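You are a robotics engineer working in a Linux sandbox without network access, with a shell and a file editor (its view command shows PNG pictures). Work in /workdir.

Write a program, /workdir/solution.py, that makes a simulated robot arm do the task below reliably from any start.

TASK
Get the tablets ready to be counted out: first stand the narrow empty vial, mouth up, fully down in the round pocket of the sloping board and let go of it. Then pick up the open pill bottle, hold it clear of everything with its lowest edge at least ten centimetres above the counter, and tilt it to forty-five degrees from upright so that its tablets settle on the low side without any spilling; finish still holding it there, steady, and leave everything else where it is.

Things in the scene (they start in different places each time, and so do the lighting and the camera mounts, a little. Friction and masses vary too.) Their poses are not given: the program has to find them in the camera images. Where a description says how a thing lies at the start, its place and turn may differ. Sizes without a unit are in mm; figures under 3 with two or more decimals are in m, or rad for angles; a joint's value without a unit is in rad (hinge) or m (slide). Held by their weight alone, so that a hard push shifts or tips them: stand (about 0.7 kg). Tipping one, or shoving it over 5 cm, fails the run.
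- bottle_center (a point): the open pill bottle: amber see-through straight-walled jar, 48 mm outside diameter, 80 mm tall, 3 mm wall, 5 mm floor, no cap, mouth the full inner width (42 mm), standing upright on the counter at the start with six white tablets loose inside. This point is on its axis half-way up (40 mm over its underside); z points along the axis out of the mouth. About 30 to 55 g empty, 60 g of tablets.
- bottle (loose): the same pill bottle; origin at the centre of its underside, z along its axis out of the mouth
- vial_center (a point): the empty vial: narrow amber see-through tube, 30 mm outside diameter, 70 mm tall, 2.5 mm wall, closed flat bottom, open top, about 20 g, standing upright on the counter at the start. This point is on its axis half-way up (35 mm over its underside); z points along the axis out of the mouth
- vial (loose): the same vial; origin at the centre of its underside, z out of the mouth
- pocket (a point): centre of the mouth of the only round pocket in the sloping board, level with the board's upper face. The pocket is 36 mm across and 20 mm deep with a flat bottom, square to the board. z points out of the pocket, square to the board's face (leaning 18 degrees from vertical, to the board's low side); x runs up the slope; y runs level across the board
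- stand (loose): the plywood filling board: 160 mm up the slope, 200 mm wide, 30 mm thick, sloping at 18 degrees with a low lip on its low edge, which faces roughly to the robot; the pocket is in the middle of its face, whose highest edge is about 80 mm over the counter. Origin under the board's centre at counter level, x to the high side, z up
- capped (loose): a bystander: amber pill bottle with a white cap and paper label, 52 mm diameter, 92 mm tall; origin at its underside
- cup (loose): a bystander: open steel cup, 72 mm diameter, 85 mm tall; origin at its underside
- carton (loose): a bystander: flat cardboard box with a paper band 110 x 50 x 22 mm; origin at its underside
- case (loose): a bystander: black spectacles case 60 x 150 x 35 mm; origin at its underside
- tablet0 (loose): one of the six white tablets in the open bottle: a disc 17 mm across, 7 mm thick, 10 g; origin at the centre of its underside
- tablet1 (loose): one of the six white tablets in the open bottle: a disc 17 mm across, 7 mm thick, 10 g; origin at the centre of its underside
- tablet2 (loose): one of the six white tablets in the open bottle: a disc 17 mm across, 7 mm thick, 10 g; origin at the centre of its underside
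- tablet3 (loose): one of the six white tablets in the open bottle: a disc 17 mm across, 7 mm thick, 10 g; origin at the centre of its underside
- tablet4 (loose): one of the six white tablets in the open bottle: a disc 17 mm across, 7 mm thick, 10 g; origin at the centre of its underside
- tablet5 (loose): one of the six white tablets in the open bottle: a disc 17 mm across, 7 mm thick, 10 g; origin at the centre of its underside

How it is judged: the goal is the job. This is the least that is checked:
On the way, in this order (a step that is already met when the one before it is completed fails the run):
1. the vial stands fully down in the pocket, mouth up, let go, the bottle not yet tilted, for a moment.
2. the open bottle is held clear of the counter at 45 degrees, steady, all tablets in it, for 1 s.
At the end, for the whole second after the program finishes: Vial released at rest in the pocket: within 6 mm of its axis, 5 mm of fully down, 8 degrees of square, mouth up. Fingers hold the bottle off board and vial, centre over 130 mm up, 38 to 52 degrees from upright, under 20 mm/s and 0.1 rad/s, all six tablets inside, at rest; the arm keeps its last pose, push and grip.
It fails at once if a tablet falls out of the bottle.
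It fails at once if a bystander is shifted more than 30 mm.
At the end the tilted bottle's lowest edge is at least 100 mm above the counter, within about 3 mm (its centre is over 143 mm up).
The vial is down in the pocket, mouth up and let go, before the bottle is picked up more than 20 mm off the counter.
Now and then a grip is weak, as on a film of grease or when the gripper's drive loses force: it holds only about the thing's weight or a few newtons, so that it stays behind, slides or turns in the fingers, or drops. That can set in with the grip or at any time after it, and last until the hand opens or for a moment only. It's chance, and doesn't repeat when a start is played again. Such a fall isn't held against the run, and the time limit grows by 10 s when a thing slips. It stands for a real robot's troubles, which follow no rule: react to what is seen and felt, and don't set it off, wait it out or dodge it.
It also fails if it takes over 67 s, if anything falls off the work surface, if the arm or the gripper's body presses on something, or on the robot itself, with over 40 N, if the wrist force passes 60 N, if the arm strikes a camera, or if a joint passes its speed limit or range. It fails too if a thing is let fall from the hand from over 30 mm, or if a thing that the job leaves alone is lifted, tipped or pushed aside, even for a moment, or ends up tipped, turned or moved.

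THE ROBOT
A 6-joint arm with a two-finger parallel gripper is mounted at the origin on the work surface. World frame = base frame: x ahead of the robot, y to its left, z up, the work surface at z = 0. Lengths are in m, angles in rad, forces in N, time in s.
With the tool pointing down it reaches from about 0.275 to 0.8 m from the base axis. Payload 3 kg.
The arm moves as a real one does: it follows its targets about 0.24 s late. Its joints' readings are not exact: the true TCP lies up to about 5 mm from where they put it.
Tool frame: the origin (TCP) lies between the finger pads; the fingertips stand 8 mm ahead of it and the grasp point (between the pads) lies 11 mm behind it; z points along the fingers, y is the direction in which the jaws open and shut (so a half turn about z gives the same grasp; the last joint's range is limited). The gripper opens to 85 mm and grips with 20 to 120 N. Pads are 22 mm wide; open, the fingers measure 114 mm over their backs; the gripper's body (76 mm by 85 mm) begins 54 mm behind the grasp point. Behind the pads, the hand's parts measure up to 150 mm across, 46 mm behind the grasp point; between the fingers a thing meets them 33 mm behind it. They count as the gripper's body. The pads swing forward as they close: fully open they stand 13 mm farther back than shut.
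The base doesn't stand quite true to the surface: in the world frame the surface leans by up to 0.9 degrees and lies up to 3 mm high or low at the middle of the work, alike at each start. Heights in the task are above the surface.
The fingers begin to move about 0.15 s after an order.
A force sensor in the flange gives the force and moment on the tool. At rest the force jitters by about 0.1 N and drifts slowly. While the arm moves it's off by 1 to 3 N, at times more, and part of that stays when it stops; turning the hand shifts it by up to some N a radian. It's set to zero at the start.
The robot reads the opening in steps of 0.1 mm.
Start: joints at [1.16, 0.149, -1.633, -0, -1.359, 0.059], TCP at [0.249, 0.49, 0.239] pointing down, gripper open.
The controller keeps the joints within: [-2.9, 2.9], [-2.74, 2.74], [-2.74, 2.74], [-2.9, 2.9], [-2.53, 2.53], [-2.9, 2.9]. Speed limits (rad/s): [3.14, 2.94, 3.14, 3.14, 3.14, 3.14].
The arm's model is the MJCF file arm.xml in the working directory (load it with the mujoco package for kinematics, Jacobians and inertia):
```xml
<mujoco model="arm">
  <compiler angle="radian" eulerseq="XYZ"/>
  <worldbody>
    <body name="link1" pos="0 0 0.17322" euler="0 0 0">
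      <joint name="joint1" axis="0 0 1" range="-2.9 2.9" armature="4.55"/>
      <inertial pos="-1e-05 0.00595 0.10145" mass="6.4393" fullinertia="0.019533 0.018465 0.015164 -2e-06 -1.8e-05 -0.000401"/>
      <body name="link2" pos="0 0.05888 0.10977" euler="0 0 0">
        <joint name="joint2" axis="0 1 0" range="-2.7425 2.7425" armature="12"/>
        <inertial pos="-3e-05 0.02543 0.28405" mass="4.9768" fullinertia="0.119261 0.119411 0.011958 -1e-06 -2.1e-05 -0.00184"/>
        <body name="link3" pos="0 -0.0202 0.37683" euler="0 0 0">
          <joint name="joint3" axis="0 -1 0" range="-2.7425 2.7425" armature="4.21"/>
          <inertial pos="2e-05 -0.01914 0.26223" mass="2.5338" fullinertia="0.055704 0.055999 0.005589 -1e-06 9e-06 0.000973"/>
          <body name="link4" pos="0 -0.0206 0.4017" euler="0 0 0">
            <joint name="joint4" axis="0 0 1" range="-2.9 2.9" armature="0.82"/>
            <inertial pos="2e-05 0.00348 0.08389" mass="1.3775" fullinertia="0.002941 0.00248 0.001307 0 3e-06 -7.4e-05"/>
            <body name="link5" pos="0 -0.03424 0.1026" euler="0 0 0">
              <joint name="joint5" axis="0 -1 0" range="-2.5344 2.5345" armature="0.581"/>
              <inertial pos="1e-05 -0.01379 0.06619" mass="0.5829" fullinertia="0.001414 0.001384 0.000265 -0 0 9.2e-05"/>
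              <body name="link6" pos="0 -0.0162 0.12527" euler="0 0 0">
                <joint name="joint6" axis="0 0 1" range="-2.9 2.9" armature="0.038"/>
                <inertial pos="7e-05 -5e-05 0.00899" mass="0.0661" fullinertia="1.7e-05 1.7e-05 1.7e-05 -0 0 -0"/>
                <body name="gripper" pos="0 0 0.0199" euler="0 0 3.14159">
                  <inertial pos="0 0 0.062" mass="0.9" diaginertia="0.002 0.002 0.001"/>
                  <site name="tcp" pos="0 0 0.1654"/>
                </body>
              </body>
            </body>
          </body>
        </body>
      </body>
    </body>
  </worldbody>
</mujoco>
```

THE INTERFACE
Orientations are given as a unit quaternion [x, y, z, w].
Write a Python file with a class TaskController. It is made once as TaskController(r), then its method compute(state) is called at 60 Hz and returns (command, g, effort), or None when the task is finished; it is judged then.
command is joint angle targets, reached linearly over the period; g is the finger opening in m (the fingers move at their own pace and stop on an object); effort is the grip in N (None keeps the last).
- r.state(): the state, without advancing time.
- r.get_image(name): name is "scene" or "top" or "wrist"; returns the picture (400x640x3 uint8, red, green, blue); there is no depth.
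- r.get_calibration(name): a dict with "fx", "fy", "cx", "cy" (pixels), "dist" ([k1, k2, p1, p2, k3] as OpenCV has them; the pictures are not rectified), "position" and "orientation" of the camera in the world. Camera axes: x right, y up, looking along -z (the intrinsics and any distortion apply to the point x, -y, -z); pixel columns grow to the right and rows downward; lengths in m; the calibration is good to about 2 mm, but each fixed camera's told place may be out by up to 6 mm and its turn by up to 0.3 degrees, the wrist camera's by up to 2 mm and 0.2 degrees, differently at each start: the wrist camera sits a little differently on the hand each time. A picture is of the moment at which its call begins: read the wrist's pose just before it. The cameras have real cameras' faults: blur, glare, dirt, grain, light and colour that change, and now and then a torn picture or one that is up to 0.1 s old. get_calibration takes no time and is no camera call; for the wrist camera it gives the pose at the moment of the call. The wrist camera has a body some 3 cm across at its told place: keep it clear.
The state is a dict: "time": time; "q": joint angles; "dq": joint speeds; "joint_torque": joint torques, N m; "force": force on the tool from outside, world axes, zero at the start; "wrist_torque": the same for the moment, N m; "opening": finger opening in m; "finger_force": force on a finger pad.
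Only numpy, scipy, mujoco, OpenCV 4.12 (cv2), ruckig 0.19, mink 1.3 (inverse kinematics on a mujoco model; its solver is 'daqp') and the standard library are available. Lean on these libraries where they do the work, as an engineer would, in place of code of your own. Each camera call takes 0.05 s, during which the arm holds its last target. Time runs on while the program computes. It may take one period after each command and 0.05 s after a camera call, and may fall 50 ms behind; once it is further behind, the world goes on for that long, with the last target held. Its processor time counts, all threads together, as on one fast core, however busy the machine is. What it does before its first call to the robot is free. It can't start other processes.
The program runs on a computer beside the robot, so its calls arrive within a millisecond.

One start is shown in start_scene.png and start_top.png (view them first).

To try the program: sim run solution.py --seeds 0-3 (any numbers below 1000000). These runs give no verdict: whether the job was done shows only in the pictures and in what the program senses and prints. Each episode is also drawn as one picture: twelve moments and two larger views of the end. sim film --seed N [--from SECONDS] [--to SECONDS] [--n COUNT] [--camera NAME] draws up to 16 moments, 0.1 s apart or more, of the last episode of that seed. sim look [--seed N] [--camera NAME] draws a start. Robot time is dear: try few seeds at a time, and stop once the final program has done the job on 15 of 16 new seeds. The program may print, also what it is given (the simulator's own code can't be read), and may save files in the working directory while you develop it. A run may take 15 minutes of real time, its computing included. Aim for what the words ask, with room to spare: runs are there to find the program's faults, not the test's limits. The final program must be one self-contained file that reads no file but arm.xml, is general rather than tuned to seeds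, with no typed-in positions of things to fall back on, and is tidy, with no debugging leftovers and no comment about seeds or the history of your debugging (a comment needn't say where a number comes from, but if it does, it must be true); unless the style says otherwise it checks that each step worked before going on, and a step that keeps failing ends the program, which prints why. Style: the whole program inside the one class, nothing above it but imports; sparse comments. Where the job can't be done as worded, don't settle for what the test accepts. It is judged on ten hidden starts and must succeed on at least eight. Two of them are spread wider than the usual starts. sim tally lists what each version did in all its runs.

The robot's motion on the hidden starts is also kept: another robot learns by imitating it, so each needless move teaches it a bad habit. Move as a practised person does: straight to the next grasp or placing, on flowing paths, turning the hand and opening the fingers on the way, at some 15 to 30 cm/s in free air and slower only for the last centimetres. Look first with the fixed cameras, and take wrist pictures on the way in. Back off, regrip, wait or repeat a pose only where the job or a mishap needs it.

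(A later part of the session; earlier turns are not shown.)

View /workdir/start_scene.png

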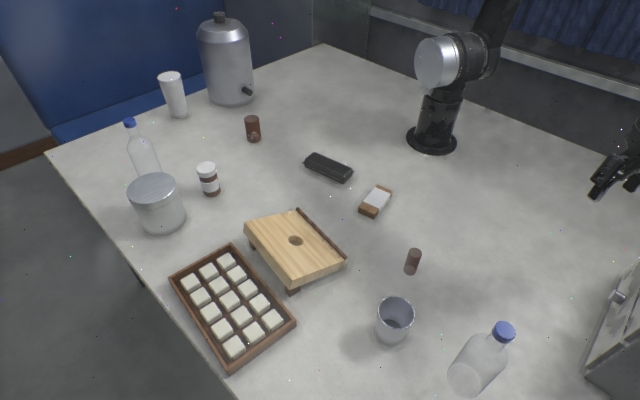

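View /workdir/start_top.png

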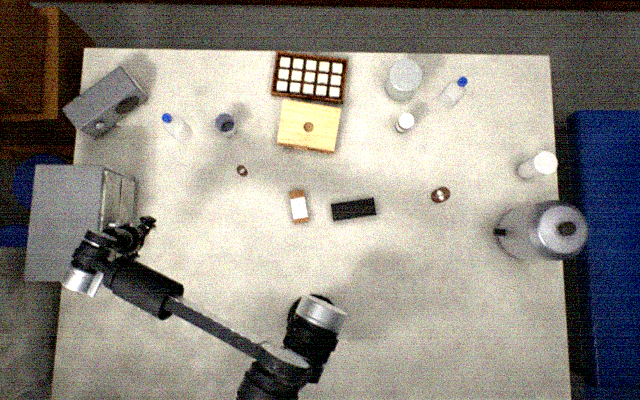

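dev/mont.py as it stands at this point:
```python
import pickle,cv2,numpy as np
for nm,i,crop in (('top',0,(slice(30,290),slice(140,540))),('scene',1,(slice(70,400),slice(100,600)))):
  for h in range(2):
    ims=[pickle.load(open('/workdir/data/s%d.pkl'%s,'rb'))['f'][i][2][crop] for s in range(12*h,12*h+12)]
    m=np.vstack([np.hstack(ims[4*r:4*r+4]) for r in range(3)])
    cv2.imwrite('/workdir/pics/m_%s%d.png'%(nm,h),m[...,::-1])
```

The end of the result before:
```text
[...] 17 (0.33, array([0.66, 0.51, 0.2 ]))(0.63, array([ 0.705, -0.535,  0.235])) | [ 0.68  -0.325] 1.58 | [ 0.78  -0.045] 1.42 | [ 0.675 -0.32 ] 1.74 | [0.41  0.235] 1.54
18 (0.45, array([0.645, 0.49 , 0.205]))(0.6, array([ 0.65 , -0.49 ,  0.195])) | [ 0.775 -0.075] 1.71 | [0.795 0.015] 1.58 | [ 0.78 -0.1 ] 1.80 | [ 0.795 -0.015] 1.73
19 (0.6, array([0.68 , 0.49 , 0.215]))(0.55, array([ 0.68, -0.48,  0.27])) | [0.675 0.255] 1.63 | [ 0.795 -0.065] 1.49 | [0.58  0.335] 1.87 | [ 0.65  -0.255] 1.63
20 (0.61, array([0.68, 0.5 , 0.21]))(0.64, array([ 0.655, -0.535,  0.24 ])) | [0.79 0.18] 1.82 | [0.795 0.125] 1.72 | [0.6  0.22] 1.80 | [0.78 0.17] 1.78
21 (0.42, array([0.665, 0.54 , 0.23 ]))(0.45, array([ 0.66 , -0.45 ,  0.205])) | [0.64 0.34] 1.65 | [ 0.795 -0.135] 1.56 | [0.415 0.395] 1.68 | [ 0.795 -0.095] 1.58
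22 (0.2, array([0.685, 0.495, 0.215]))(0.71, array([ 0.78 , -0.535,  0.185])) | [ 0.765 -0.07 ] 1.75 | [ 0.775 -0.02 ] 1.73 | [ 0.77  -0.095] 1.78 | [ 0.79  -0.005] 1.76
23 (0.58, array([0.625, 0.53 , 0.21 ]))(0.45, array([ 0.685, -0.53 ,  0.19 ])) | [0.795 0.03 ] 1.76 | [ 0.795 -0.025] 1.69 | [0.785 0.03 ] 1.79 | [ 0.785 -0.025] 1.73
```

```bash
cd /workdir; cat > solution.py <<'E'
from types import SimpleNamespace

import cv2
import mink
import mujoco
import numpy as np
import ruckig
from scipy.spatial.transform import Rotation


class TaskController:
    """Stands the vial in the board's pocket, then holds the pill bottle at 45 degrees."""

    class Mishap(Exception):
        """A step did not work and may be tried again."""

    class GiveUp(Exception):
        """The job cannot go on."""

    DT = 1 / 60
    TRIES = 4
    UP = np.array([0.0, 0.0, 1.0])
    FLIP = np.array([1.0, -1.0, -1.0])
    AREA = ((0.22, -0.52), (0.80, 0.52))

    # Cylinders are (radius, height); the board is (half length, half width, thickness).
    VIAL, BOTTLE = (0.015, 0.070), (0.024, 0.080)
    CUP, CAPPED = (0.036, 0.085), (0.026, 0.092)
    BOARD = (0.080, 0.100, 0.030)
    SLOPE = np.radians(18)
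    POCKET_RADIUS, POCKET_DEPTH, POCKET_HEIGHT = 0.018, 0.020, 0.055
    TILT = np.radians(45)

    # Weights on a picture's (darkness, warmth) maps.
    AMBER, WOOD, HOLE = np.array([1.0, 1.0]), np.array([0.0, 1.0]), np.array([1.0, 0.0])

    def __init__(self, r):
        cv2.setNumThreads(1)
        self.r = r
        self.model = mujoco.MjModel.from_xml_path("arm.xml")
        self.data = mujoco.MjData(self.model)
        self.config = mink.Configuration(self.model)
        self.limits = [mink.ConfigurationLimit(self.model),
                       mink.VelocityLimit(self.model, {f"joint{i}": 2.0 for i in range(1, 7)})]
        self.task = mink.FrameTask("tcp", "site", 1.0, 0.3, lm_damping=1e-3)
        self.vial = SimpleNamespace(name="vial", size=self.VIAL, bite=0.028, span=0.060, effort=25.0)
        self.bottle = SimpleNamespace(name="bottle", size=self.BOTTLE, bite=0.033, span=0.078, effort=35.0)
        self.grip, self.effort = 0.085, 25.0
        self.strokes, self.lead, self.last_look = [], 0.0, -1.0
        self.script = None

    def compute(self, state):
        self.state, self.now = state, state["time"]
        self.tcp, self.hand = self.tool(state["q"])
        if self.script is None:
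            self.config.update(state["q"])
            self.goal = self.pose(self.tcp, self.hand)
            self.force = np.array(state["force"], float)
            self.script = self.job()
        self.force = 0.5 * (self.force + state["force"])
        try:
            next(self.script)
        except StopIteration:
            return None
        except self.GiveUp as reason:
            print(f"Stopped: {reason}")
            return None
        target = self.target(self.r.state()["time"] + self.DT + self.lead)
        return self.joints(self.config, target, 4 * self.DT), self.grip, self.effort

    # ---- The job ----

    def job(self):
        yield from self.survey()
        for item, finish in ((self.vial, self.seat_vial), (self.bottle, self.tilt_bottle)):
            for attempt in range(self.TRIES):
                try:
                    if attempt:
                        yield from self.find_again(item)
                    yield from self.pick(item)
                    yield from finish(item)
                    break
                except self.Mishap as reason:
                    print(f"{self.now:.1f} s, {item.name}: {reason}")
                    self.halt()
            else:
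                raise self.GiveUp(f"the {item.name} step failed {self.TRIES} times")
        print("The vial is in its pocket and the bottle is held at 45 degrees.")

    def survey(self):
        for _ in range(self.TRIES):
            views = [self.steady_view("scene"), self.steady_view("top")]
            if self.find_board(views) and self.find_items(views):
                self.find_obstacles(views)
                yield
                return
            yield
        raise self.GiveUp("the fixed cameras do not show the board, the vial and the bottle")

    def pick(self, item):
        hand = self.choose_grasp(item)
        back = -hand[:, 2]

        def at(gap):
            return self.pose(self.grasp_point(item) + gap * back, hand)

        self.grip, self.effort = item.span, item.effort
        if self.across(self.tcp - at(0)[:3], back) > 0.02:
            yield from self.wait(self.move(at(0.125)) - 0.55)
        self.move(at(0), 0.16, 0.6)
        fixes, rest = [], self.force
        while self.strokes or np.linalg.norm(self.tcp - self.goal[:3]) > 0.006:
            offset = self.tcp - self.goal[:3]
            if offset @ back > 0.075:
                rest = self.force
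            elif (self.force - rest) @ back > 10:
                self.halt()
                yield from self.wait(self.move(at(0.1)))
                raise self.Mishap("the fingers ran into something")
            if self.due(0.17) and self.across(offset, back) < 0.05 and (offset @ back > 0.02 or not fixes):
                view = yield from self.look()
                if (centre := self.spot(view, item)) is not None:
                    fixes.append(centre)
                    item.centre = self.merge(fixes, back)
                    self.move(at(0), 0.1)
                elif not fixes and offset @ back < 0.085:
                    raise self.Mishap("the wrist camera does not see it there")
            yield
        yield from self.close(item)

    def close(self, item):
        self.grip, end = 0.0, self.now + 1.0
        while self.now < end and not (self.holding(item) and self.state["finger_force"] > 0.7 * item.effort):
            yield
        if self.now >= end:
            raise self.Mishap("no firm grip")
        item.held = np.r_[self.hand.T @ (item.centre - self.tcp), self.pitch(self.hand.T @ item.axis)]
        item.first_held, item.home = item.held, item.centre - item.size[1] / 2 * self.UP

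    def lift(self, item, rise, until):
        """Starts the lift and makes sure that the item comes along."""
        self.move(self.goal + np.r_[rise, 0, 0, 0], 0.22, 0.7)
        yield from self.carry(item, 0.36)
        yield from self.carry(item, until - 0.36, strict=True, period=0.12)

    def carry(self, item, duration, strict=False, period=None):
        end = self.now + duration
        while self.now < end:
            self.check_held(item)
            if period and self.due(period):
                self.track_held((yield from self.look()), item)
            if strict and self.slipping(item):
                yield from self.put_back(item)
                raise self.Mishap("it slipped in the fingers and was put back")
            yield

    def put_back(self, item):
        self.halt()
        if self.bottom(item)[2] - item.home[2] > 0.06:
            frame = self.turn(self.UP, self.goal[5])
            above = self.placing(item, item.home + 0.03 * self.UP, frame)
            yield from self.carry(item, self.move(above) + 0.1, period=0.25)
        else:
            yield from self.carry(item, 0.25)
        self.track_held((yield from self.look()), item)
        frame = self.turn(self.UP, self.goal[5])
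        yield from self.lower(item, self.placing(item, item.home, frame), self.UP)
        yield from self.release(item)
        item.centre, item.axis = item.home + item.size[1] / 2 * self.UP, self.UP

    def seat_vial(self, vial):
        in_pocket = np.linalg.norm(vial.centre - self.pocket) < 0.035
        rise = 0.05 * self.board[:, 2] if in_pocket else 0.125 * self.UP
        yield from self.lift(vial, rise, 0.55)
        if not in_pocket:
            travel = self.move(self.over_pocket(0.065))
            yield from self.carry(vial, travel - 0.4, period=0.4)
        for _ in range(self.TRIES):
            yield from self.line_up(vial)
            floor = self.over_pocket(-self.POCKET_DEPTH)
            gap = yield from self.lower(vial, floor, self.board[:, 2], -0.001 * self.board[:, 0])
            if gap < 0.005:
                break
            print(f"{self.now:.1f} s, vial: it caught {1000 * gap:.0f} mm above the pocket's floor")
            yield from self.carry(vial, self.move(self.over_pocket(0.025), 0.1) + 0.2)
        else:
            raise self.GiveUp("the vial does not go into the pocket")
        yield from self.release(vial)
        vial.axis = self.board[:, 2]
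        vial.centre = self.pocket + (vial.size[1] / 2 - self.POCKET_DEPTH) * vial.axis
        self.move(self.goal + np.r_[0.085 * vial.axis, 0, 0, 0], 0.22)
        yield from self.wait(0.36)
        for _ in range(self.TRIES):
            if self.seated((yield from self.look())):
                return
            yield from self.wait(0.05)
        raise self.Mishap("it does not stand square in the pocket")

    def over_pocket(self, height):
        return self.placing(self.vial, self.pocket + height * self.board[:, 2], self.board)

    def line_up(self, vial):
        """Comes down over the pocket until two pictures agree on where it is."""
        self.move(self.over_pocket(0.010), 0.15, 0.6)
        fixes, agreed, end = [], False, self.now + 3.5
        while self.now < end:
            self.check_held(vial)
            normal = self.board[:, 2]
            offset = self.bottom(vial) - self.pocket
            if agreed and offset @ normal < 0.03 and self.across(offset, normal) < 0.0015:
                return
            if self.due(0.15) and self.across(offset, normal) < 0.03:
                view = yield from self.look()
                self.track_held(view, vial)
                if (found := self.track_board(view)) is not None:
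                    fixes.append(found[0])
                    self.pocket, self.board = self.merge(fixes, normal), found[1]
                    agreed = len(fixes) > 1 and self.across(fixes[-1] - fixes[-2], normal) < 0.001
                self.move(self.over_pocket(0.010 if fixes else 0.020), 0.1)
            yield
        if not fixes:
            raise self.GiveUp("the wrist camera does not see the pocket")

    def lower(self, item, pose, up, aside=0.0):
        """Lowers the item until it touches; returns how far short of pose it stopped."""
        rest = self.force
        end = self.now + self.move(pose + np.r_[0.003 * up, 0, 0, 0], 0.04, 0.3)
        creeping = False
        while (self.force - rest) @ up < 3.5 and self.now < end + 1.1:
            self.check_held(item)
            if not creeping and self.now > end - 0.15:
                creeping = True
                self.move(pose + np.r_[aside - 0.003 * up, 0, 0, 0], 0.007, 0.1)
            yield
        self.strokes, self.goal = [], self.pose(self.tcp, self.hand)
        return (self.tcp - pose[:3]) @ up

    def release(self, item):
        self.grip, end = item.span, self.now + 1.5
        while self.state["opening"] < min(2 * item.size[0] + 0.012, item.span - 0.002):
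            if self.now > end:
                raise self.GiveUp("the fingers do not open")
            yield

    def tilt_bottle(self, bottle):
        yield from self.lift(bottle, 0.145 * self.UP, 0.7)
        # Tilted across the jaws, the bottle rests on a pad and gravity cannot turn it in the grip.
        yaw = self.goal[5]
        poses = [np.r_[self.goal[:3], side * self.TILT * np.array([np.cos(yaw), np.sin(yaw)]), yaw]
                 for side in (1, -1)]
        tilted = min(poses, key=lambda p: abs(p[1] - 0.2 * self.rotation(p)[1, 2])
                     - 20 * min(self.clearance(p, bottle), 0.03))
        yield from self.carry(bottle, self.move(tilted, 0.17, 0.4) + 0.5, strict=True, period=0.3)
        yield from self.carry(bottle, 1.4, strict=True, period=0.15)
        lean = np.arccos((self.hand @ self.pitched(bottle.held[3]))[2])
        lowest = self.bottom(bottle)[2] - bottle.size[0] * np.sin(lean) - bottle.home[2]
        if abs(lean - self.TILT) > np.radians(5) or lowest < 0.11:
            yield from self.put_back(bottle)
            raise self.Mishap("it did not reach its height and tilt")

    def find_again(self, item):
        yield from self.release(item)
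        yield from self.wait(0.2)
        if (centre := self.spot((yield from self.look()), item)) is not None:
            item.centre = centre
            return
        raise self.GiveUp("lost")

    # ---- The item in the hand ----

    def holding(self, item):
        return abs(self.state["opening"] - 2 * item.size[0]) < 0.006

    def check_held(self, item):
        if self.state["opening"] < 2 * item.size[0] - 0.008:
            raise self.Mishap("it slid out of the fingers")

    def slipping(self, item):
        change = item.held - item.first_held
        return np.linalg.norm(change[:3]) > 0.006 or abs(change[3]) > 0.15

    @staticmethod
    def pitch(axis):
        return np.arctan2(axis[0], -axis[2])

    @staticmethod
    def pitched(angle):
        return np.stack([np.sin(angle), 0 * angle, -np.cos(angle)], -1)

    def bottom_in_hand(self, item):
        return item.held[:3] - item.size[1] / 2 * self.pitched(item.held[3])

    def bottom(self, item):
        return self.tcp + self.hand @ self.bottom_in_hand(item)

    def placing(self, item, bottom, frame):
        """The tool pose that puts the held item's underside at bottom, along frame's z."""
        hand = frame * self.FLIP @ Rotation.from_euler("y", item.held[3]).as_matrix()
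        return self.pose(bottom - hand @ self.bottom_in_hand(item), hand)

    # ---- Choosing a grasp ----

    def grasp_point(self, item):
        return item.centre + (item.size[1] / 2 - item.bite) * item.axis

    def choose_grasp(self, item):
        point = self.grasp_point(item)
        usual = np.arctan2(point[1], point[0])
        if self.across(self.tcp - point, item.axis) < 0.02:
            usual = self.goal[5]
        elif item is self.bottle:
            usual = (usual + self.goal[5]) / 2

        def cost(yaw):
            room = self.clearance(self.pose(point, self.turn(item.axis, yaw) * self.FLIP), item)
            return abs(yaw - usual) - 100 * min(room, 0.025)

        return self.turn(item.axis, min(usual + np.radians(np.arange(-90, 91, 10)), key=cost)) * self.FLIP

    def clearance(self, pose, item):
        """Distance from the open hand and its camera to the nearest obstacle."""
        other = self.bottle if item is self.vial else self.vial
        points = np.vstack([self.obstacles, self.column(other.centre + other.size[1] / 2 * other.axis, other.size[0])])
        local = (points - pose[:3]) @ self.rotation(pose)
        half = item.span / 2
        centres = np.array([[0, 0, -0.02], [0, 0, -0.065], [0, 0, -0.2], [0.085, 0, -0.134]])
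        sizes = np.array([[0.012, half + 0.016, 0.028], [0.02, half + 0.035, 0.035], [0.045, 0.045, 0.135], [0.02] * 3])
        gaps = np.abs(local[:, None] - centres) - sizes
        return (np.linalg.norm(np.maximum(gaps, 0), axis=-1) + np.minimum(gaps.max(-1), 0)).min()

    def column(self, top, radius):
        return np.vstack([self.ring(top - drop * self.UP, np.eye(3), radius) for drop in np.arange(0, top[2], 0.02)])

    # ---- Motion: a pose is (x, y, z, lean about x, lean about y, yaw); strokes overlap and add up ----

    def move(self, pose, speed=0.28, accel=0.8):
        delta = pose - self.goal
        length = max(np.linalg.norm(delta[:3]), 0.22 * np.linalg.norm(delta[3:]), 1e-5)
        request, profile = ruckig.InputParameter(1), ruckig.Trajectory(1)
        request.target_position = [length]
        request.max_velocity, request.max_acceleration, request.max_jerk = [speed], [accel], [6 * accel]
        ruckig.Ruckig(1).calculate(request, profile)
        self.strokes.append((self.r.state()["time"], profile, delta, length))
        self.goal = pose
        return profile.duration

    def target(self, time):
        self.strokes = [s for s in self.strokes if time - s[0] < s[1].duration]
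        return self.goal - sum(delta * (1 - profile.at_time(time - start)[0][0] / length)
                               for start, profile, delta, length in self.strokes)

    def halt(self):
        self.goal, self.strokes = self.target(self.now), []

    def wait(self, duration):
        end = self.now + duration
        while self.now < end:
            yield

    def joints(self, config, pose, dt):
        self.task.set_target(mink.SE3.from_rotation_and_translation(mink.SO3.from_matrix(self.rotation(pose)), pose[:3]))
        for _ in range(2):
            config.integrate_inplace(mink.solve_ik(config, [self.task], dt / 2, "daqp", limits=self.limits), dt / 2)
        return config.q.copy()

    def tool(self, q):
        self.data.qpos[:] = q
        mujoco.mj_kinematics(self.model, self.data)
        site = self.data.site("tcp")
        return site.xpos.copy(), site.xmat.reshape(3, 3).copy()

    def lean(self, axis):
        normal = np.cross(self.UP, axis)
        return self.unit(normal) * np.arctan2(np.linalg.norm(normal), axis[2])

    def turn(self, axis, yaw):
        return (Rotation.from_rotvec(self.lean(axis)) * Rotation.from_euler("z", yaw)).as_matrix()

    def pose(self, point, hand):
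        lean = self.lean(-hand[:, 2])
        x = Rotation.from_rotvec(-lean).apply(hand[:, 0])
        bearing = np.arctan2(point[1], point[0])
        yaw = bearing + (np.arctan2(x[1], x[0]) - bearing + np.pi) % (2 * np.pi) - np.pi
        return np.r_[point, lean[:2], yaw]

    def rotation(self, pose):
        return (Rotation.from_rotvec([pose[3], pose[4], 0]) * Rotation.from_euler("z", pose[5])).as_matrix() * self.FLIP

    @staticmethod
    def unit(v):
        return v / (np.sqrt((v * v).sum(-1, keepdims=True)) + 1e-12)

    @staticmethod
    def across(v, axis):
        return np.linalg.norm(v - (v @ axis) * axis)

    # ---- Pictures ----

    def due(self, period):
        return self.now - self.last_look > period

    def look(self):
        # The target stands still during a camera call, so it runs half that time ahead just before.
        self.lead = 0.025
        yield
        self.lead, self.last_look = 0.0, self.now
        tool = self.tool(self.r.state()["q"])
        view = self.make_view(self.r.get_calibration("wrist"), self.r.get_image("wrist"))
        view.tool = tool
        return view

    def steady_view(self, name):
        a, b, c = (self.r.get_image(name) for _ in range(3))
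        median = np.maximum(np.minimum(a, b), np.minimum(np.maximum(a, b), c))
        return self.make_view(self.r.get_calibration(name), median)

    def make_view(self, cal, image):
        rgb = cv2.GaussianBlur(image.astype(np.float32), (5, 5), 0.8)
        maps = cv2.transform(cv2.log(rgb + 12), np.float32([[-0.2, -0.4, -0.4], [0.7, 0.3, -1.0]]))
        return SimpleNamespace(cal=cal, rgb=rgb, maps=maps, eye=np.array(cal["position"]),
                               axes=Rotation.from_quat(cal["orientation"]).as_matrix() * self.FLIP)

    @staticmethod
    def project(view, points):
        local = (points - view.eye) @ view.axes
        depth = np.maximum(local[..., 2], 1e-3)
        x, y = np.clip(local[..., 0] / depth, -1.4, 1.4), np.clip(local[..., 1] / depth, -1.0, 1.0)
        k1, k2, p1, p2, k3 = view.cal["dist"]
        r2 = x * x + y * y
        radial = 1 + r2 * (k1 + r2 * (k2 + r2 * k3))
        u = x * radial + 2 * p1 * x * y + p2 * (r2 + 2 * x * x)
        v = y * radial + 2 * p2 * x * y + p1 * (r2 + 2 * y * y)
        return np.stack([u * view.cal["fx"] + view.cal["cx"], v * view.cal["fy"] + view.cal["cy"]], -1)

    @staticmethod
    def sample(image, pixels):
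        flat = pixels.astype(np.float32).reshape(-1, pixels.shape[-2], 2)
        values = cv2.remap(image, flat, None, cv2.INTER_LINEAR, borderMode=cv2.BORDER_REPLICATE)
        return values.reshape(pixels.shape[:-1] + image.shape[2:])

    def normals(self, pixels):
        normal = self.unit(np.roll(pixels, -1, -2) - np.roll(pixels, 1, -2))[..., ::-1] * [1, -1]
        return normal * np.sign((normal * (pixels - pixels.mean(-2, keepdims=True))).sum((-1, -2), keepdims=True))

    def contrast(self, view, contour, reach):
        """Darkness and warmth just inside a contour less those just outside."""
        pixels = self.project(view, contour)
        step = reach * self.normals(pixels)
        return self.sample(view.maps, pixels - step) - self.sample(view.maps, pixels + step)

    # ---- Contours of the known shapes ----

    @staticmethod
    def grid(low, high, step, z=0.0):
        x, y = np.meshgrid(np.arange(low[0], high[0], step), np.arange(low[1], high[1], step), indexing="ij")
        return np.stack([x, y, np.full_like(x, z)], -1)

    def patch(self, half, step):
        return self.grid((-half, -half), (half + 1e-6, half + 1e-6), step).reshape(-1, 3)

    @staticmethod
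    def ring(centre, frame, radius):
        angle = np.arange(24) * np.pi / 12
        return centre + radius * np.c_[np.cos(angle), np.sin(angle)] @ frame[:, :2].T

    def silhouette(self, eye, centre, axis, size, n=6):
        radius, height = size
        along = ((eye - centre) * axis).sum(-1, keepdims=True)
        side = eye - centre - along * axis
        u = self.unit(side)
        v = np.cross(axis, u)
        limb = np.arccos(np.minimum(radius / ((side * u).sum(-1, keepdims=True) + 1e-9), 0.95))
        s = (np.arange(n) + 0.5) / n
        far, near = limb + 2 * s * (np.pi - limb), limb * (1 - 2 * s)
        top, bottom = np.where(along > height / 2, far, near), -np.where(along < -height / 2, far, near)
        angle = np.concatenate([top, -limb + 0 * s, bottom, limb + 0 * s], -1)[..., None]
        rise = height * (np.concatenate([1 + 0 * s, 1 - s, 0 * s, s])[:, None] - 0.5)
        spoke = np.cos(angle) * u[..., None, :] + np.sin(angle) * v[..., None, :]
        return centre[..., None, :] + radius * spoke + rise * axis[..., None, :]

    def board_frame(self, yaw):
        return Rotation.from_euler("ZY", [yaw, -self.SLOPE]).as_matrix()

    def board_edges(self, eye, centre, frame, n):
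        """The board's silhouette along its sides and high edge, leaving out the lip."""
        a, b, thickness = self.BOARD
        x, y, _ = (eye - centre) @ frame
        s, one = np.linspace(-0.92, 0.92, n), np.ones(n)
        local = np.vstack([np.c_[a * s, -b * one, -thickness * one * (y < -b)],
                           np.c_[a * one, b * s, -thickness * one * (x > a)],
                           np.c_[-a * s, b * one, -thickness * one * (y > b)]])
        return centre + local @ frame.T

    # ---- Searching the fixed cameras' pictures ----

    def find_board(self, views):
        cells = self.grid(*self.AREA, 0.006, self.POCKET_HEIGHT)
        wood = 0
        for view, weight in zip(views, (1.0, 0.5)):
            warmth = self.sample(view.maps, self.project(view, cells))[..., 1]
            wood = wood + weight * np.clip((warmth - np.median(warmth)) / 0.2, 0, 1)
        centre = cells.reshape(-1, 3)[cv2.blur(wood, (23, 19)).argmax()]
        shifts, best = self.patch(0.048, 0.006), 0.0
        for yaw in np.radians(np.arange(-64, 65, 4)):
            frame = self.board_frame(yaw)
            score = 0
            for view in views:
                contour = self.board_edges(view.eye, centre, frame, 6) + shifts[:, None]
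                score = score + np.tanh(self.contrast(view, contour, 2.5) @ self.WOOD / 0.25).mean(-1)
            if score.max() > best:
                best, self.pocket, self.board = score.max(), centre + shifts[score.argmax()], frame
        return best > 0.45

    def over_board(self, points, margin=0.0):
        return (np.abs(((points - self.pocket) @ self.board)[..., :2]) < np.add(self.BOARD[:2], margin)).all(-1)

    def odd_cells(self, views, height):
        """Places where something small, dark or warm stands out from its surroundings."""
        cells, odd = self.grid(*self.AREA, 0.004, height), 0
        for view in views:
            level = self.sample(view.maps, self.project(view, cells)) @ self.AMBER
            odd = odd + cv2.morphologyEx(level, cv2.MORPH_TOPHAT, np.ones((25, 25), np.uint8))
        odd = cv2.blur(odd, (3, 3))
        return cells[odd > np.quantile(odd, 0.88)]

    def amber_score(self, view, centres, axis, size, reach=1.5):
        edge = self.contrast(view, self.silhouette(view.eye, centres, axis, size), reach)
        return np.tanh(edge @ self.AMBER / 0.2).mean(-1)

    def rank(self, views, centres, axes, size, count=6):
        """The best matches of an amber cylinder as (score, centre, axis), allowing each camera its own error."""
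        rough = sum(weight * self.amber_score(view, centres, axes, size) for view, weight in zip(views, (1.0, 0.6)))
        shifts, matches = self.patch(0.010, 0.002), []
        for _ in range(count):
            centre, axis = centres[rough.argmax()], axes[rough.argmax()]
            rough[np.linalg.norm(centres - centre, axis=1) < 0.03] = -9
            scores, places, weights = [], [], []
            for view, weight in zip(views, (1.0, 0.6)):
                score = self.amber_score(view, centre + shifts, axis, size)
                around = self.project(view, centre + self.patch(0.03, 0.006))
                blown = (self.sample(view.rgb, around).min(-1) > 240).mean()
                warm = self.contrast(view, self.silhouette(view.eye, centre + shifts[score.argmax()], axis, size), 2.5)
                scores.append(score.max() - 0.3 * np.clip(1 - np.median(warm @ self.WOOD) / 0.05, 0, 1))
                places.append(centre + shifts[score.argmax()])
                weights.append(weight * (1.02 - blown ** 2))
            place = np.average(places, 0, np.multiply(weights, np.maximum(scores, 0.01) ** 4))
            matches.append((np.average(scores, 0, weights), place, axis))
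        return sorted(matches, key=lambda match: -match[0])

    def find_items(self, views):
        cells = self.odd_cells(views, 0.05)
        cells = cells[~self.over_board(cells)]
        for item in (self.bottle, self.vial):
            cells[:, 2] = item.size[1] / 2
            score, item.centre, item.axis = self.rank(views, cells, np.tile(self.UP, (len(cells), 1)), item.size)[0]
            if score < 0.55:
                return False
            cells = cells[np.linalg.norm(cells - item.centre, axis=1) > 0.045]
        return True

    def find_obstacles(self, views):
        a, b, _ = self.BOARD
        points = [self.pocket + self.grid((-a, -b), (a + 1e-6, b + 1e-6), 0.01).reshape(-1, 3) @ self.board.T]
        for item in (self.vial, self.bottle):
            cells = self.patch(0.13, 0.006)
            cells = cells[np.linalg.norm(cells, axis=1) > 0.055] + item.centre
            cells = cells[~self.over_board(cells, 0.02)]
            for size in (self.CUP, self.CAPPED):
                cells[:, 2] = size[1] / 2
                score = sum(np.tanh(np.abs(self.contrast(view, self.silhouette(view.eye, cells, self.UP, size), 1.5)
                                           [..., 0]) / 0.12).mean(-1) for view in views)
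                if score.max() > 1.1:
                    points.append(self.column(cells[score.argmax()] + size[1] / 2 * self.UP, size[0]))
        # The tall clear bottles at the back of the counter show best by their blue caps.
        cells = self.grid((0.4, -0.6), (0.85, 0.6), 0.01, 0.22)
        warmth = cv2.blur(self.sample(views[1].maps, self.project(views[1], cells))[..., 1], (2, 2))
        for half in (cells[..., 1] > 0, cells[..., 1] < 0):
            if warmth[half].min() < np.median(warmth) - 0.4:
                points.append(self.column(cells[half][warmth[half].argmin()], 0.035))
        self.obstacles = np.vstack(points)

    # ---- Fitting contours in the wrist camera's pictures ----

    def find_edges(self, view, pixels, normal, tone, reach):
        """Offset of the best edge along each normal, and how far it is trusted."""
        steps = np.arange(-reach - 1, reach + 1.1, 0.5)
        lines = pixels[:, None] + steps[:, None] * normal[:, None]
        if reach > 2:
            level = self.sample(view.maps, lines) @ tone
            slope = level[:, :-2] - level[:, 2:]
        else:
            rgb = self.sample(view.rgb, lines)
            slope = np.linalg.norm(rgb[:, :-2] - rgb[:, 2:], axis=-1) / (1.7 * rgb.mean((1, 2))[:, None] + 20)
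        before, here, after, at = slope[:, :-2], slope[:, 1:-1], slope[:, 2:], steps[2:-2]
        merit = here * (here >= before) * (here > after) * (1 - 0.5 * (at / reach) ** 2)
        best = np.arange(len(pixels)), merit.argmax(1)
        fine = (before - after)[best] / np.minimum((before - 2 * here + after)[best], -1e-6)
        in_picture = (np.abs(pixels - [320, 200]) < [316, 196]).all(1)
        return at[best[1]] + 0.25 * np.clip(fine, -1, 1), np.clip((merit[best] - 0.01) / 0.03, 0, 1) * in_picture

    def fit(self, view, shape, tones, start, sigma, reaches, visible=1.0):
        """Robust fit of shape's parameters; also tells which contour points lie on a true edge."""
        params, prior = np.array(start, float), np.array(sigma) ** -2.0
        for reach in reaches:
            parts = [self.project(view, contour) for contour in shape(params)]
            normals = [self.normals(pixels) for pixels in parts]
            edges = [self.find_edges(view, *part, reach) for part in zip(parts, normals, tones)]
            shift, trust = (np.concatenate(column) for column in zip(*edges))
            pixels, normal = np.vstack(parts), np.vstack(normals)
            nudged = np.array([np.vstack(shape(params + nudge)) for nudge in 1e-4 * np.eye(len(params))])
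            jacobian = ((self.project(view, nudged) - pixels) * normal).sum(-1).T / 1e-4
            step = np.zeros(len(params))
            for scale in (reach, reach / 2, reach / 3, reach / 3):
                weight = visible * trust / (1 + ((shift - jacobian @ step) / scale) ** 2) ** 2
                step = np.linalg.solve(jacobian.T @ (jacobian * weight[:, None]) + np.diag(prior),
                                       jacobian.T @ (weight * shift) + prior * (start - params))
            params += step
        stands_out = np.concatenate([self.contrast(view, contour, 2.5) @ tone > 0.05
                                     for contour, tone in zip(shape(params), tones)])
        return params, stands_out & (trust > 0.2) & (np.abs(shift - jacobian @ step) < 1.3)

    @staticmethod
    def merge(fixes, back):
        """A stale picture taken on the way in looks too far off, so the nearest recent range counts."""
        return fixes[-1] + (max(fix @ back for fix in fixes[-3:]) - fixes[-1] @ back) * back

    def spot(self, view, item):
        """Centre of the free-standing item near where it is expected, or None."""
        shifts = np.vstack([self.patch(0.028, 0.004) + dz * self.UP for dz in (-0.008, 0.004)])
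        score = self.amber_score(view, item.centre + shifts, item.axis, item.size, 3.5)
        start = item.centre + shifts[(score - 2 * np.linalg.norm(shifts, axis=1)).argmax()]
        centre, good = self.fit(view, lambda p: [self.silhouette(view.eye, p, item.axis, item.size, 12)],
                                [self.AMBER], start, [0.01] * 3, (7, 4, 2, 2))
        return centre if good.mean() > 0.65 and abs(centre[2] - item.centre[2]) < 0.03 else None

    def track_held(self, view, item):
        tcp, hand = view.tool
        view = SimpleNamespace(**{**vars(view), "eye": hand.T @ (view.eye - tcp), "axes": hand.T @ view.axes})

        def contour(held, n=12):
            return self.silhouette(view.eye, held[..., :3], self.pitched(held[..., 3]), item.size, n)

        def clear_of_pads(points):
            return (np.abs(points[..., 1]) < 0.65 * item.size[0]) | (points[..., 2] > 0.014)

        def refine(start, sigma, reaches):
            visible = clear_of_pads(contour(start))
            held, good = self.fit(view, lambda p: [contour(p)], [self.AMBER], start, sigma, reaches, visible)
            return held, good[visible].mean()

        held, quality = refine(item.held, [0.003, 0.002, 0.003, 0.006], (4, 2))
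        if quality > 0.8:
            item.held = held if np.linalg.norm((held - item.held)[:3]) > 0.002 else (held + item.held) / 2
            return
        slide, shift, swing = (g.ravel() for g in np.meshgrid(
            np.arange(-0.012, 0.04, 0.003), np.arange(-0.008, 0.009, 0.004), np.arange(-0.7, 0.71, 0.1)))
        angle, pivot = item.first_held[3] + swing, np.array([0, item.held[1], -0.008])
        arm = item.first_held[:3] - pivot
        axis = self.pitched(item.first_held[3])
        centres = (pivot + (arm @ axis - slide)[:, None] * self.pitched(angle)
                   + (arm @ self.pitched(item.first_held[3] + np.pi / 2) + shift)[:, None] * self.pitched(angle + np.pi / 2))
        guesses = np.c_[centres, angle]
        points = contour(guesses, 6)
        visible = clear_of_pads(points)
        score = (np.tanh(self.contrast(view, points, 3) @ self.AMBER / 0.3) * visible).sum(-1) / visible.sum(-1)
        score -= 0.15 * np.abs(angle - item.held[3]) + 5 * np.abs(shift)
        moved, moved_quality = refine(guesses[score.argmax()], [0.004, 0.002, 0.01, 0.05], (6, 3, 2))
        if moved_quality > max(0.8, quality + 0.15):
            item.held = moved

    def track_board(self, view):
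        def frame(p):
            return self.board @ Rotation.from_rotvec(p[3:]).as_matrix()

        def edges(p):
            return [self.board_edges(view.eye, p[:3], frame(p), 16)]

        def with_pocket(p):
            return edges(p) + [self.ring(p[:3], frame(p), self.POCKET_RADIUS)]

        sigma = [0.01, 0.01, 0.01, 0.01, 0.01, 0.1]
        rough, _ = self.fit(view, edges, [self.WOOD], np.r_[self.pocket, 0, 0, 0], sigma, (20, 7))
        params, good = self.fit(view, with_pocket, [self.WOOD, self.HOLE], rough, sigma, (4, 2))
        sides = good[:48].reshape(3, 16).mean(1)
        if np.median(sides) > 0.5 and good.mean() > 0.5:
            return params[:3], frame(params)
        return None

    def seated(self, view):
        """True if the vial's mouth is where it must be when the vial stands square on the pocket's floor."""
        if (found := self.track_board(view)) is None:
            return False
        pocket, board = found
        radius, height = self.VIAL
        floor = pocket - self.POCKET_DEPTH * board[:, 2]

        def contour(mouth, n=12):
            axis = self.unit(mouth - floor)
            return self.silhouette(view.eye, mouth - height / 2 * axis, axis, self.VIAL, n)

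        guesses = floor + height * board[:, 2] + self.patch(0.018, 0.002) @ board.T
        visible = (contour(guesses[len(guesses) // 2]) - pocket) @ board[:, 2] > 0.008
        score = np.tanh(self.contrast(view, contour(guesses), 2) @ self.AMBER / 0.3)[:, visible].mean(-1)
        mouth, good = self.fit(view, lambda p: [contour(p)], [self.AMBER], guesses[score.argmax()],
                               [0.005, 0.005, 0.003], (4, 2), visible)
        offset = (mouth - floor) @ board
        return good[visible].mean() > 0.55 and np.hypot(*offset[:2]) < 0.008 and abs(offset[2] - height) < 0.0045
E
cat > dev/t4.py <<'E'
import pickle,time,sys,glob; sys.path.insert(0,'.')
from solution import *
np.set_printoptions(precision=3,suppress=True,linewidth=200)
for s in range(24):
    f=pickle.load(open('data/s%d.pkl'%s,'rb'))['f']
    p=TaskController(None); o=p.rank; R=[]
    p.rank=lambda *a:(R.append(o(*a)),R[-1])[1]
    t=time.process_time()
    V=[p.make_view(f[i][1],f[i][2]) for i in (1,0)]
    a=p.find_board(V); b=p.find_items(V); t1=time.process_time()-t; p.find_obstacles(V);t=time.process_time()-t
    p.goal=np.zeros(6); p.tcp=np.zeros(3)
    g=[p.pose(p.grasp_point(i),p.choose_grasp(i)) for i in(p.vial,p.bottle)]
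    print(s,a,b,p.pocket[:2],'%.0f'%np.degrees(np.arctan2(p.board[1,0],p.board[0,0])),[(r[0][1][:2],'%.2f %.2f'%(r[0][0],r[1][0])) for r in R],'%.2f %.2f'%(t1,t),len(p.obstacles),['%.0f %.0f'%(np.degrees(x[5]-np.arctan2(x[1],x[0])),1e3*p.clearance(x,i)) for x,i in zip(g,(p.vial,p.bottle))])
E
OMP_NUM_THREADS=1 python dev/t4.py
```

```text
0 True True [0.592 0.098] -16 [(array([ 0.509, -0.217]), '0.99 0.40'), (array([0.416, 0.293]), '0.84 0.74')] 1.25 1.33 1125 ['-0 94', '12 69']
1 True True [0.568 0.068] 16 [(array([ 0.414, -0.317]), '0.99 0.60'), (array([0.504, 0.361]), '0.99 0.69')] 0.60 0.65 885 ['0 56', '19 139']
2 True True [ 0.61 -0.01] -12 [(array([ 0.577, -0.209]), '1.00 0.48'), (array([0.499, 0.34 ]), '0.99 0.73')] 0.47 0.52 1125 ['0 97', '10 28']
3 True True [0.592 0.086] 4 [(array([ 0.418, -0.39 ]), '0.99 0.57'), (array([0.369, 0.394]), '0.99 0.75')] 0.36 0.43 621 ['-0 192', '21 130']
4 True True [0.592 0.038] -16 [(array([ 0.515, -0.19 ]), '0.99 0.44'), (array([0.415, 0.218]), '0.99 0.69')] 0.23 0.30 1365 ['10 27', '10 51']
5 True True [ 0.658 -0.046] -8 [(array([0.426, 0.25 ]), '0.86 0.34'), (array([ 0.373, -0.274]), '0.85 0.71')] 0.25 0.32 1125 ['-0 20', '-15 185']
6 True True [0.598 0.074] -4 [(array([0.512, 0.304]), '0.99 0.44'), (array([ 0.627, -0.222]), '0.99 0.71')] 0.25 0.33 1125 ['0 22', '-15 69']
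7 True True [0.676 0.146] -8 [(array([ 0.607, -0.25 ]), '0.99 0.35'), (array([0.397, 0.361]), '0.99 0.71')] 0.31 0.39 1125 ['0 165', '11 52']
8 True True [ 0.496 -0.028] 12 [(array([0.566, 0.285]), '0.87 0.45'), (array([ 0.401, -0.197]), '0.96 0.75')] 0.46 0.54 1125 ['-0 22', '-13 23']
9 True True [ 0.568 -0.082] 16 [(array([0.42 , 0.223]), '0.94 0.47'), (array([ 0.452, -0.17 ]), '0.95 0.73')] 0.20 0.26 1125 ['10 25', '-14 163']
10 True True [0.532 0.068] -12 [(array([ 0.508, -0.139]), '0.99 0.38'), (array([0.551, 0.323]), '0.99 0.74')] 0.23 0.30 1245 ['-10 15', '8 33']
11 True True [ 0.448 -0.046] -20 [(array([0.524, 0.246]), '0.98 0.53'), (array([ 0.557, -0.186]), '0.94 0.63')] 0.26 0.33 621 ['0 39', '-13 129']
12 True True [0.67 0.11] -12 [(array([ 0.545, -0.212]), '0.99 0.47'), (array([0.555, 0.382]), '1.00 0.75')] 0.26 0.34 1365 ['0 31', '11 59']
13 True True [0.652 0.02 ] -8 [(array([ 0.485, -0.356]), '0.99 0.37'), (array([0.517, 0.246]), '0.98 0.73')] 0.18 0.24 885 ['-0 83', '18 152']
14 True True [0.598 0.008] 12 [(array([0.606, 0.179]), '0.99 0.58'), (array([ 0.531, -0.357]), '0.99 0.74')] 0.29 0.35 1365 ['-0 41', '-68 25']
15 True True [ 0.58  -0.016] -16 [(array([0.614, 0.24 ]), '0.99 0.41'), (array([ 0.532, -0.348]), '0.98 0.72')] 0.23 0.31 1245 ['-0 40', '-11 85']
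16 True True [ 0.574 -0.1  ] -8 [(array([ 0.34 , -0.348]), '0.86 0.61'), (array([0.564, 0.216]), '0.99 0.70')] 0.24 0.32 1125 ['-0 87', '23 147']
17 True True [ 0.652 -0.058] -4 [(array([0.417, 0.236]), '0.99 0.42'), (array([ 0.582, -0.282]), '0.98 0.72')] 0.32 0.41 1125 ['-0 31', '-15 182']
18 True True [0.526 0.074] -16 [(array([0.56 , 0.336]), '0.97 0.44'), (array([ 0.552, -0.258]), '0.98 0.71')] 0.34 0.42 1125 ['-0 43', '-15 72']
19 True True [0.514 0.026] -16 [(array([0.576, 0.336]), '1.00 0.62'), (array([ 0.513, -0.147]), '0.85 0.73')] 0.21 0.27 1245 ['60 24', '-15 25']
20 True True [0.46  0.002] 0 [(array([0.598, 0.219]), '1.00 0.45'), (array([ 0.431, -0.296]), '0.99 0.84')] 0.23 0.30 1245 ['-0 110', '-10 47']
21 True True [0.67 0.11] -16 [(array([0.409, 0.399]), '0.99 0.39'), (array([ 0.462, -0.29 ]), '0.99 0.59')] 0.22 0.32 885 ['0 108', '-22 159']
22 True True [0.502 0.086] 8 [(array([0.527, 0.374]), '0.97 0.40'), (array([ 0.391, -0.276]), '0.99 0.79')] 0.23 0.29 1365 ['0 41', '-18 58']
23 True True [0.556 0.074] -12 [(array([ 0.399, -0.236]), '0.99 0.57'), (array([0.555, 0.309]), '1.00 0.68')] 0.32 0.39 1125 ['-0 71', '-35 20']
```

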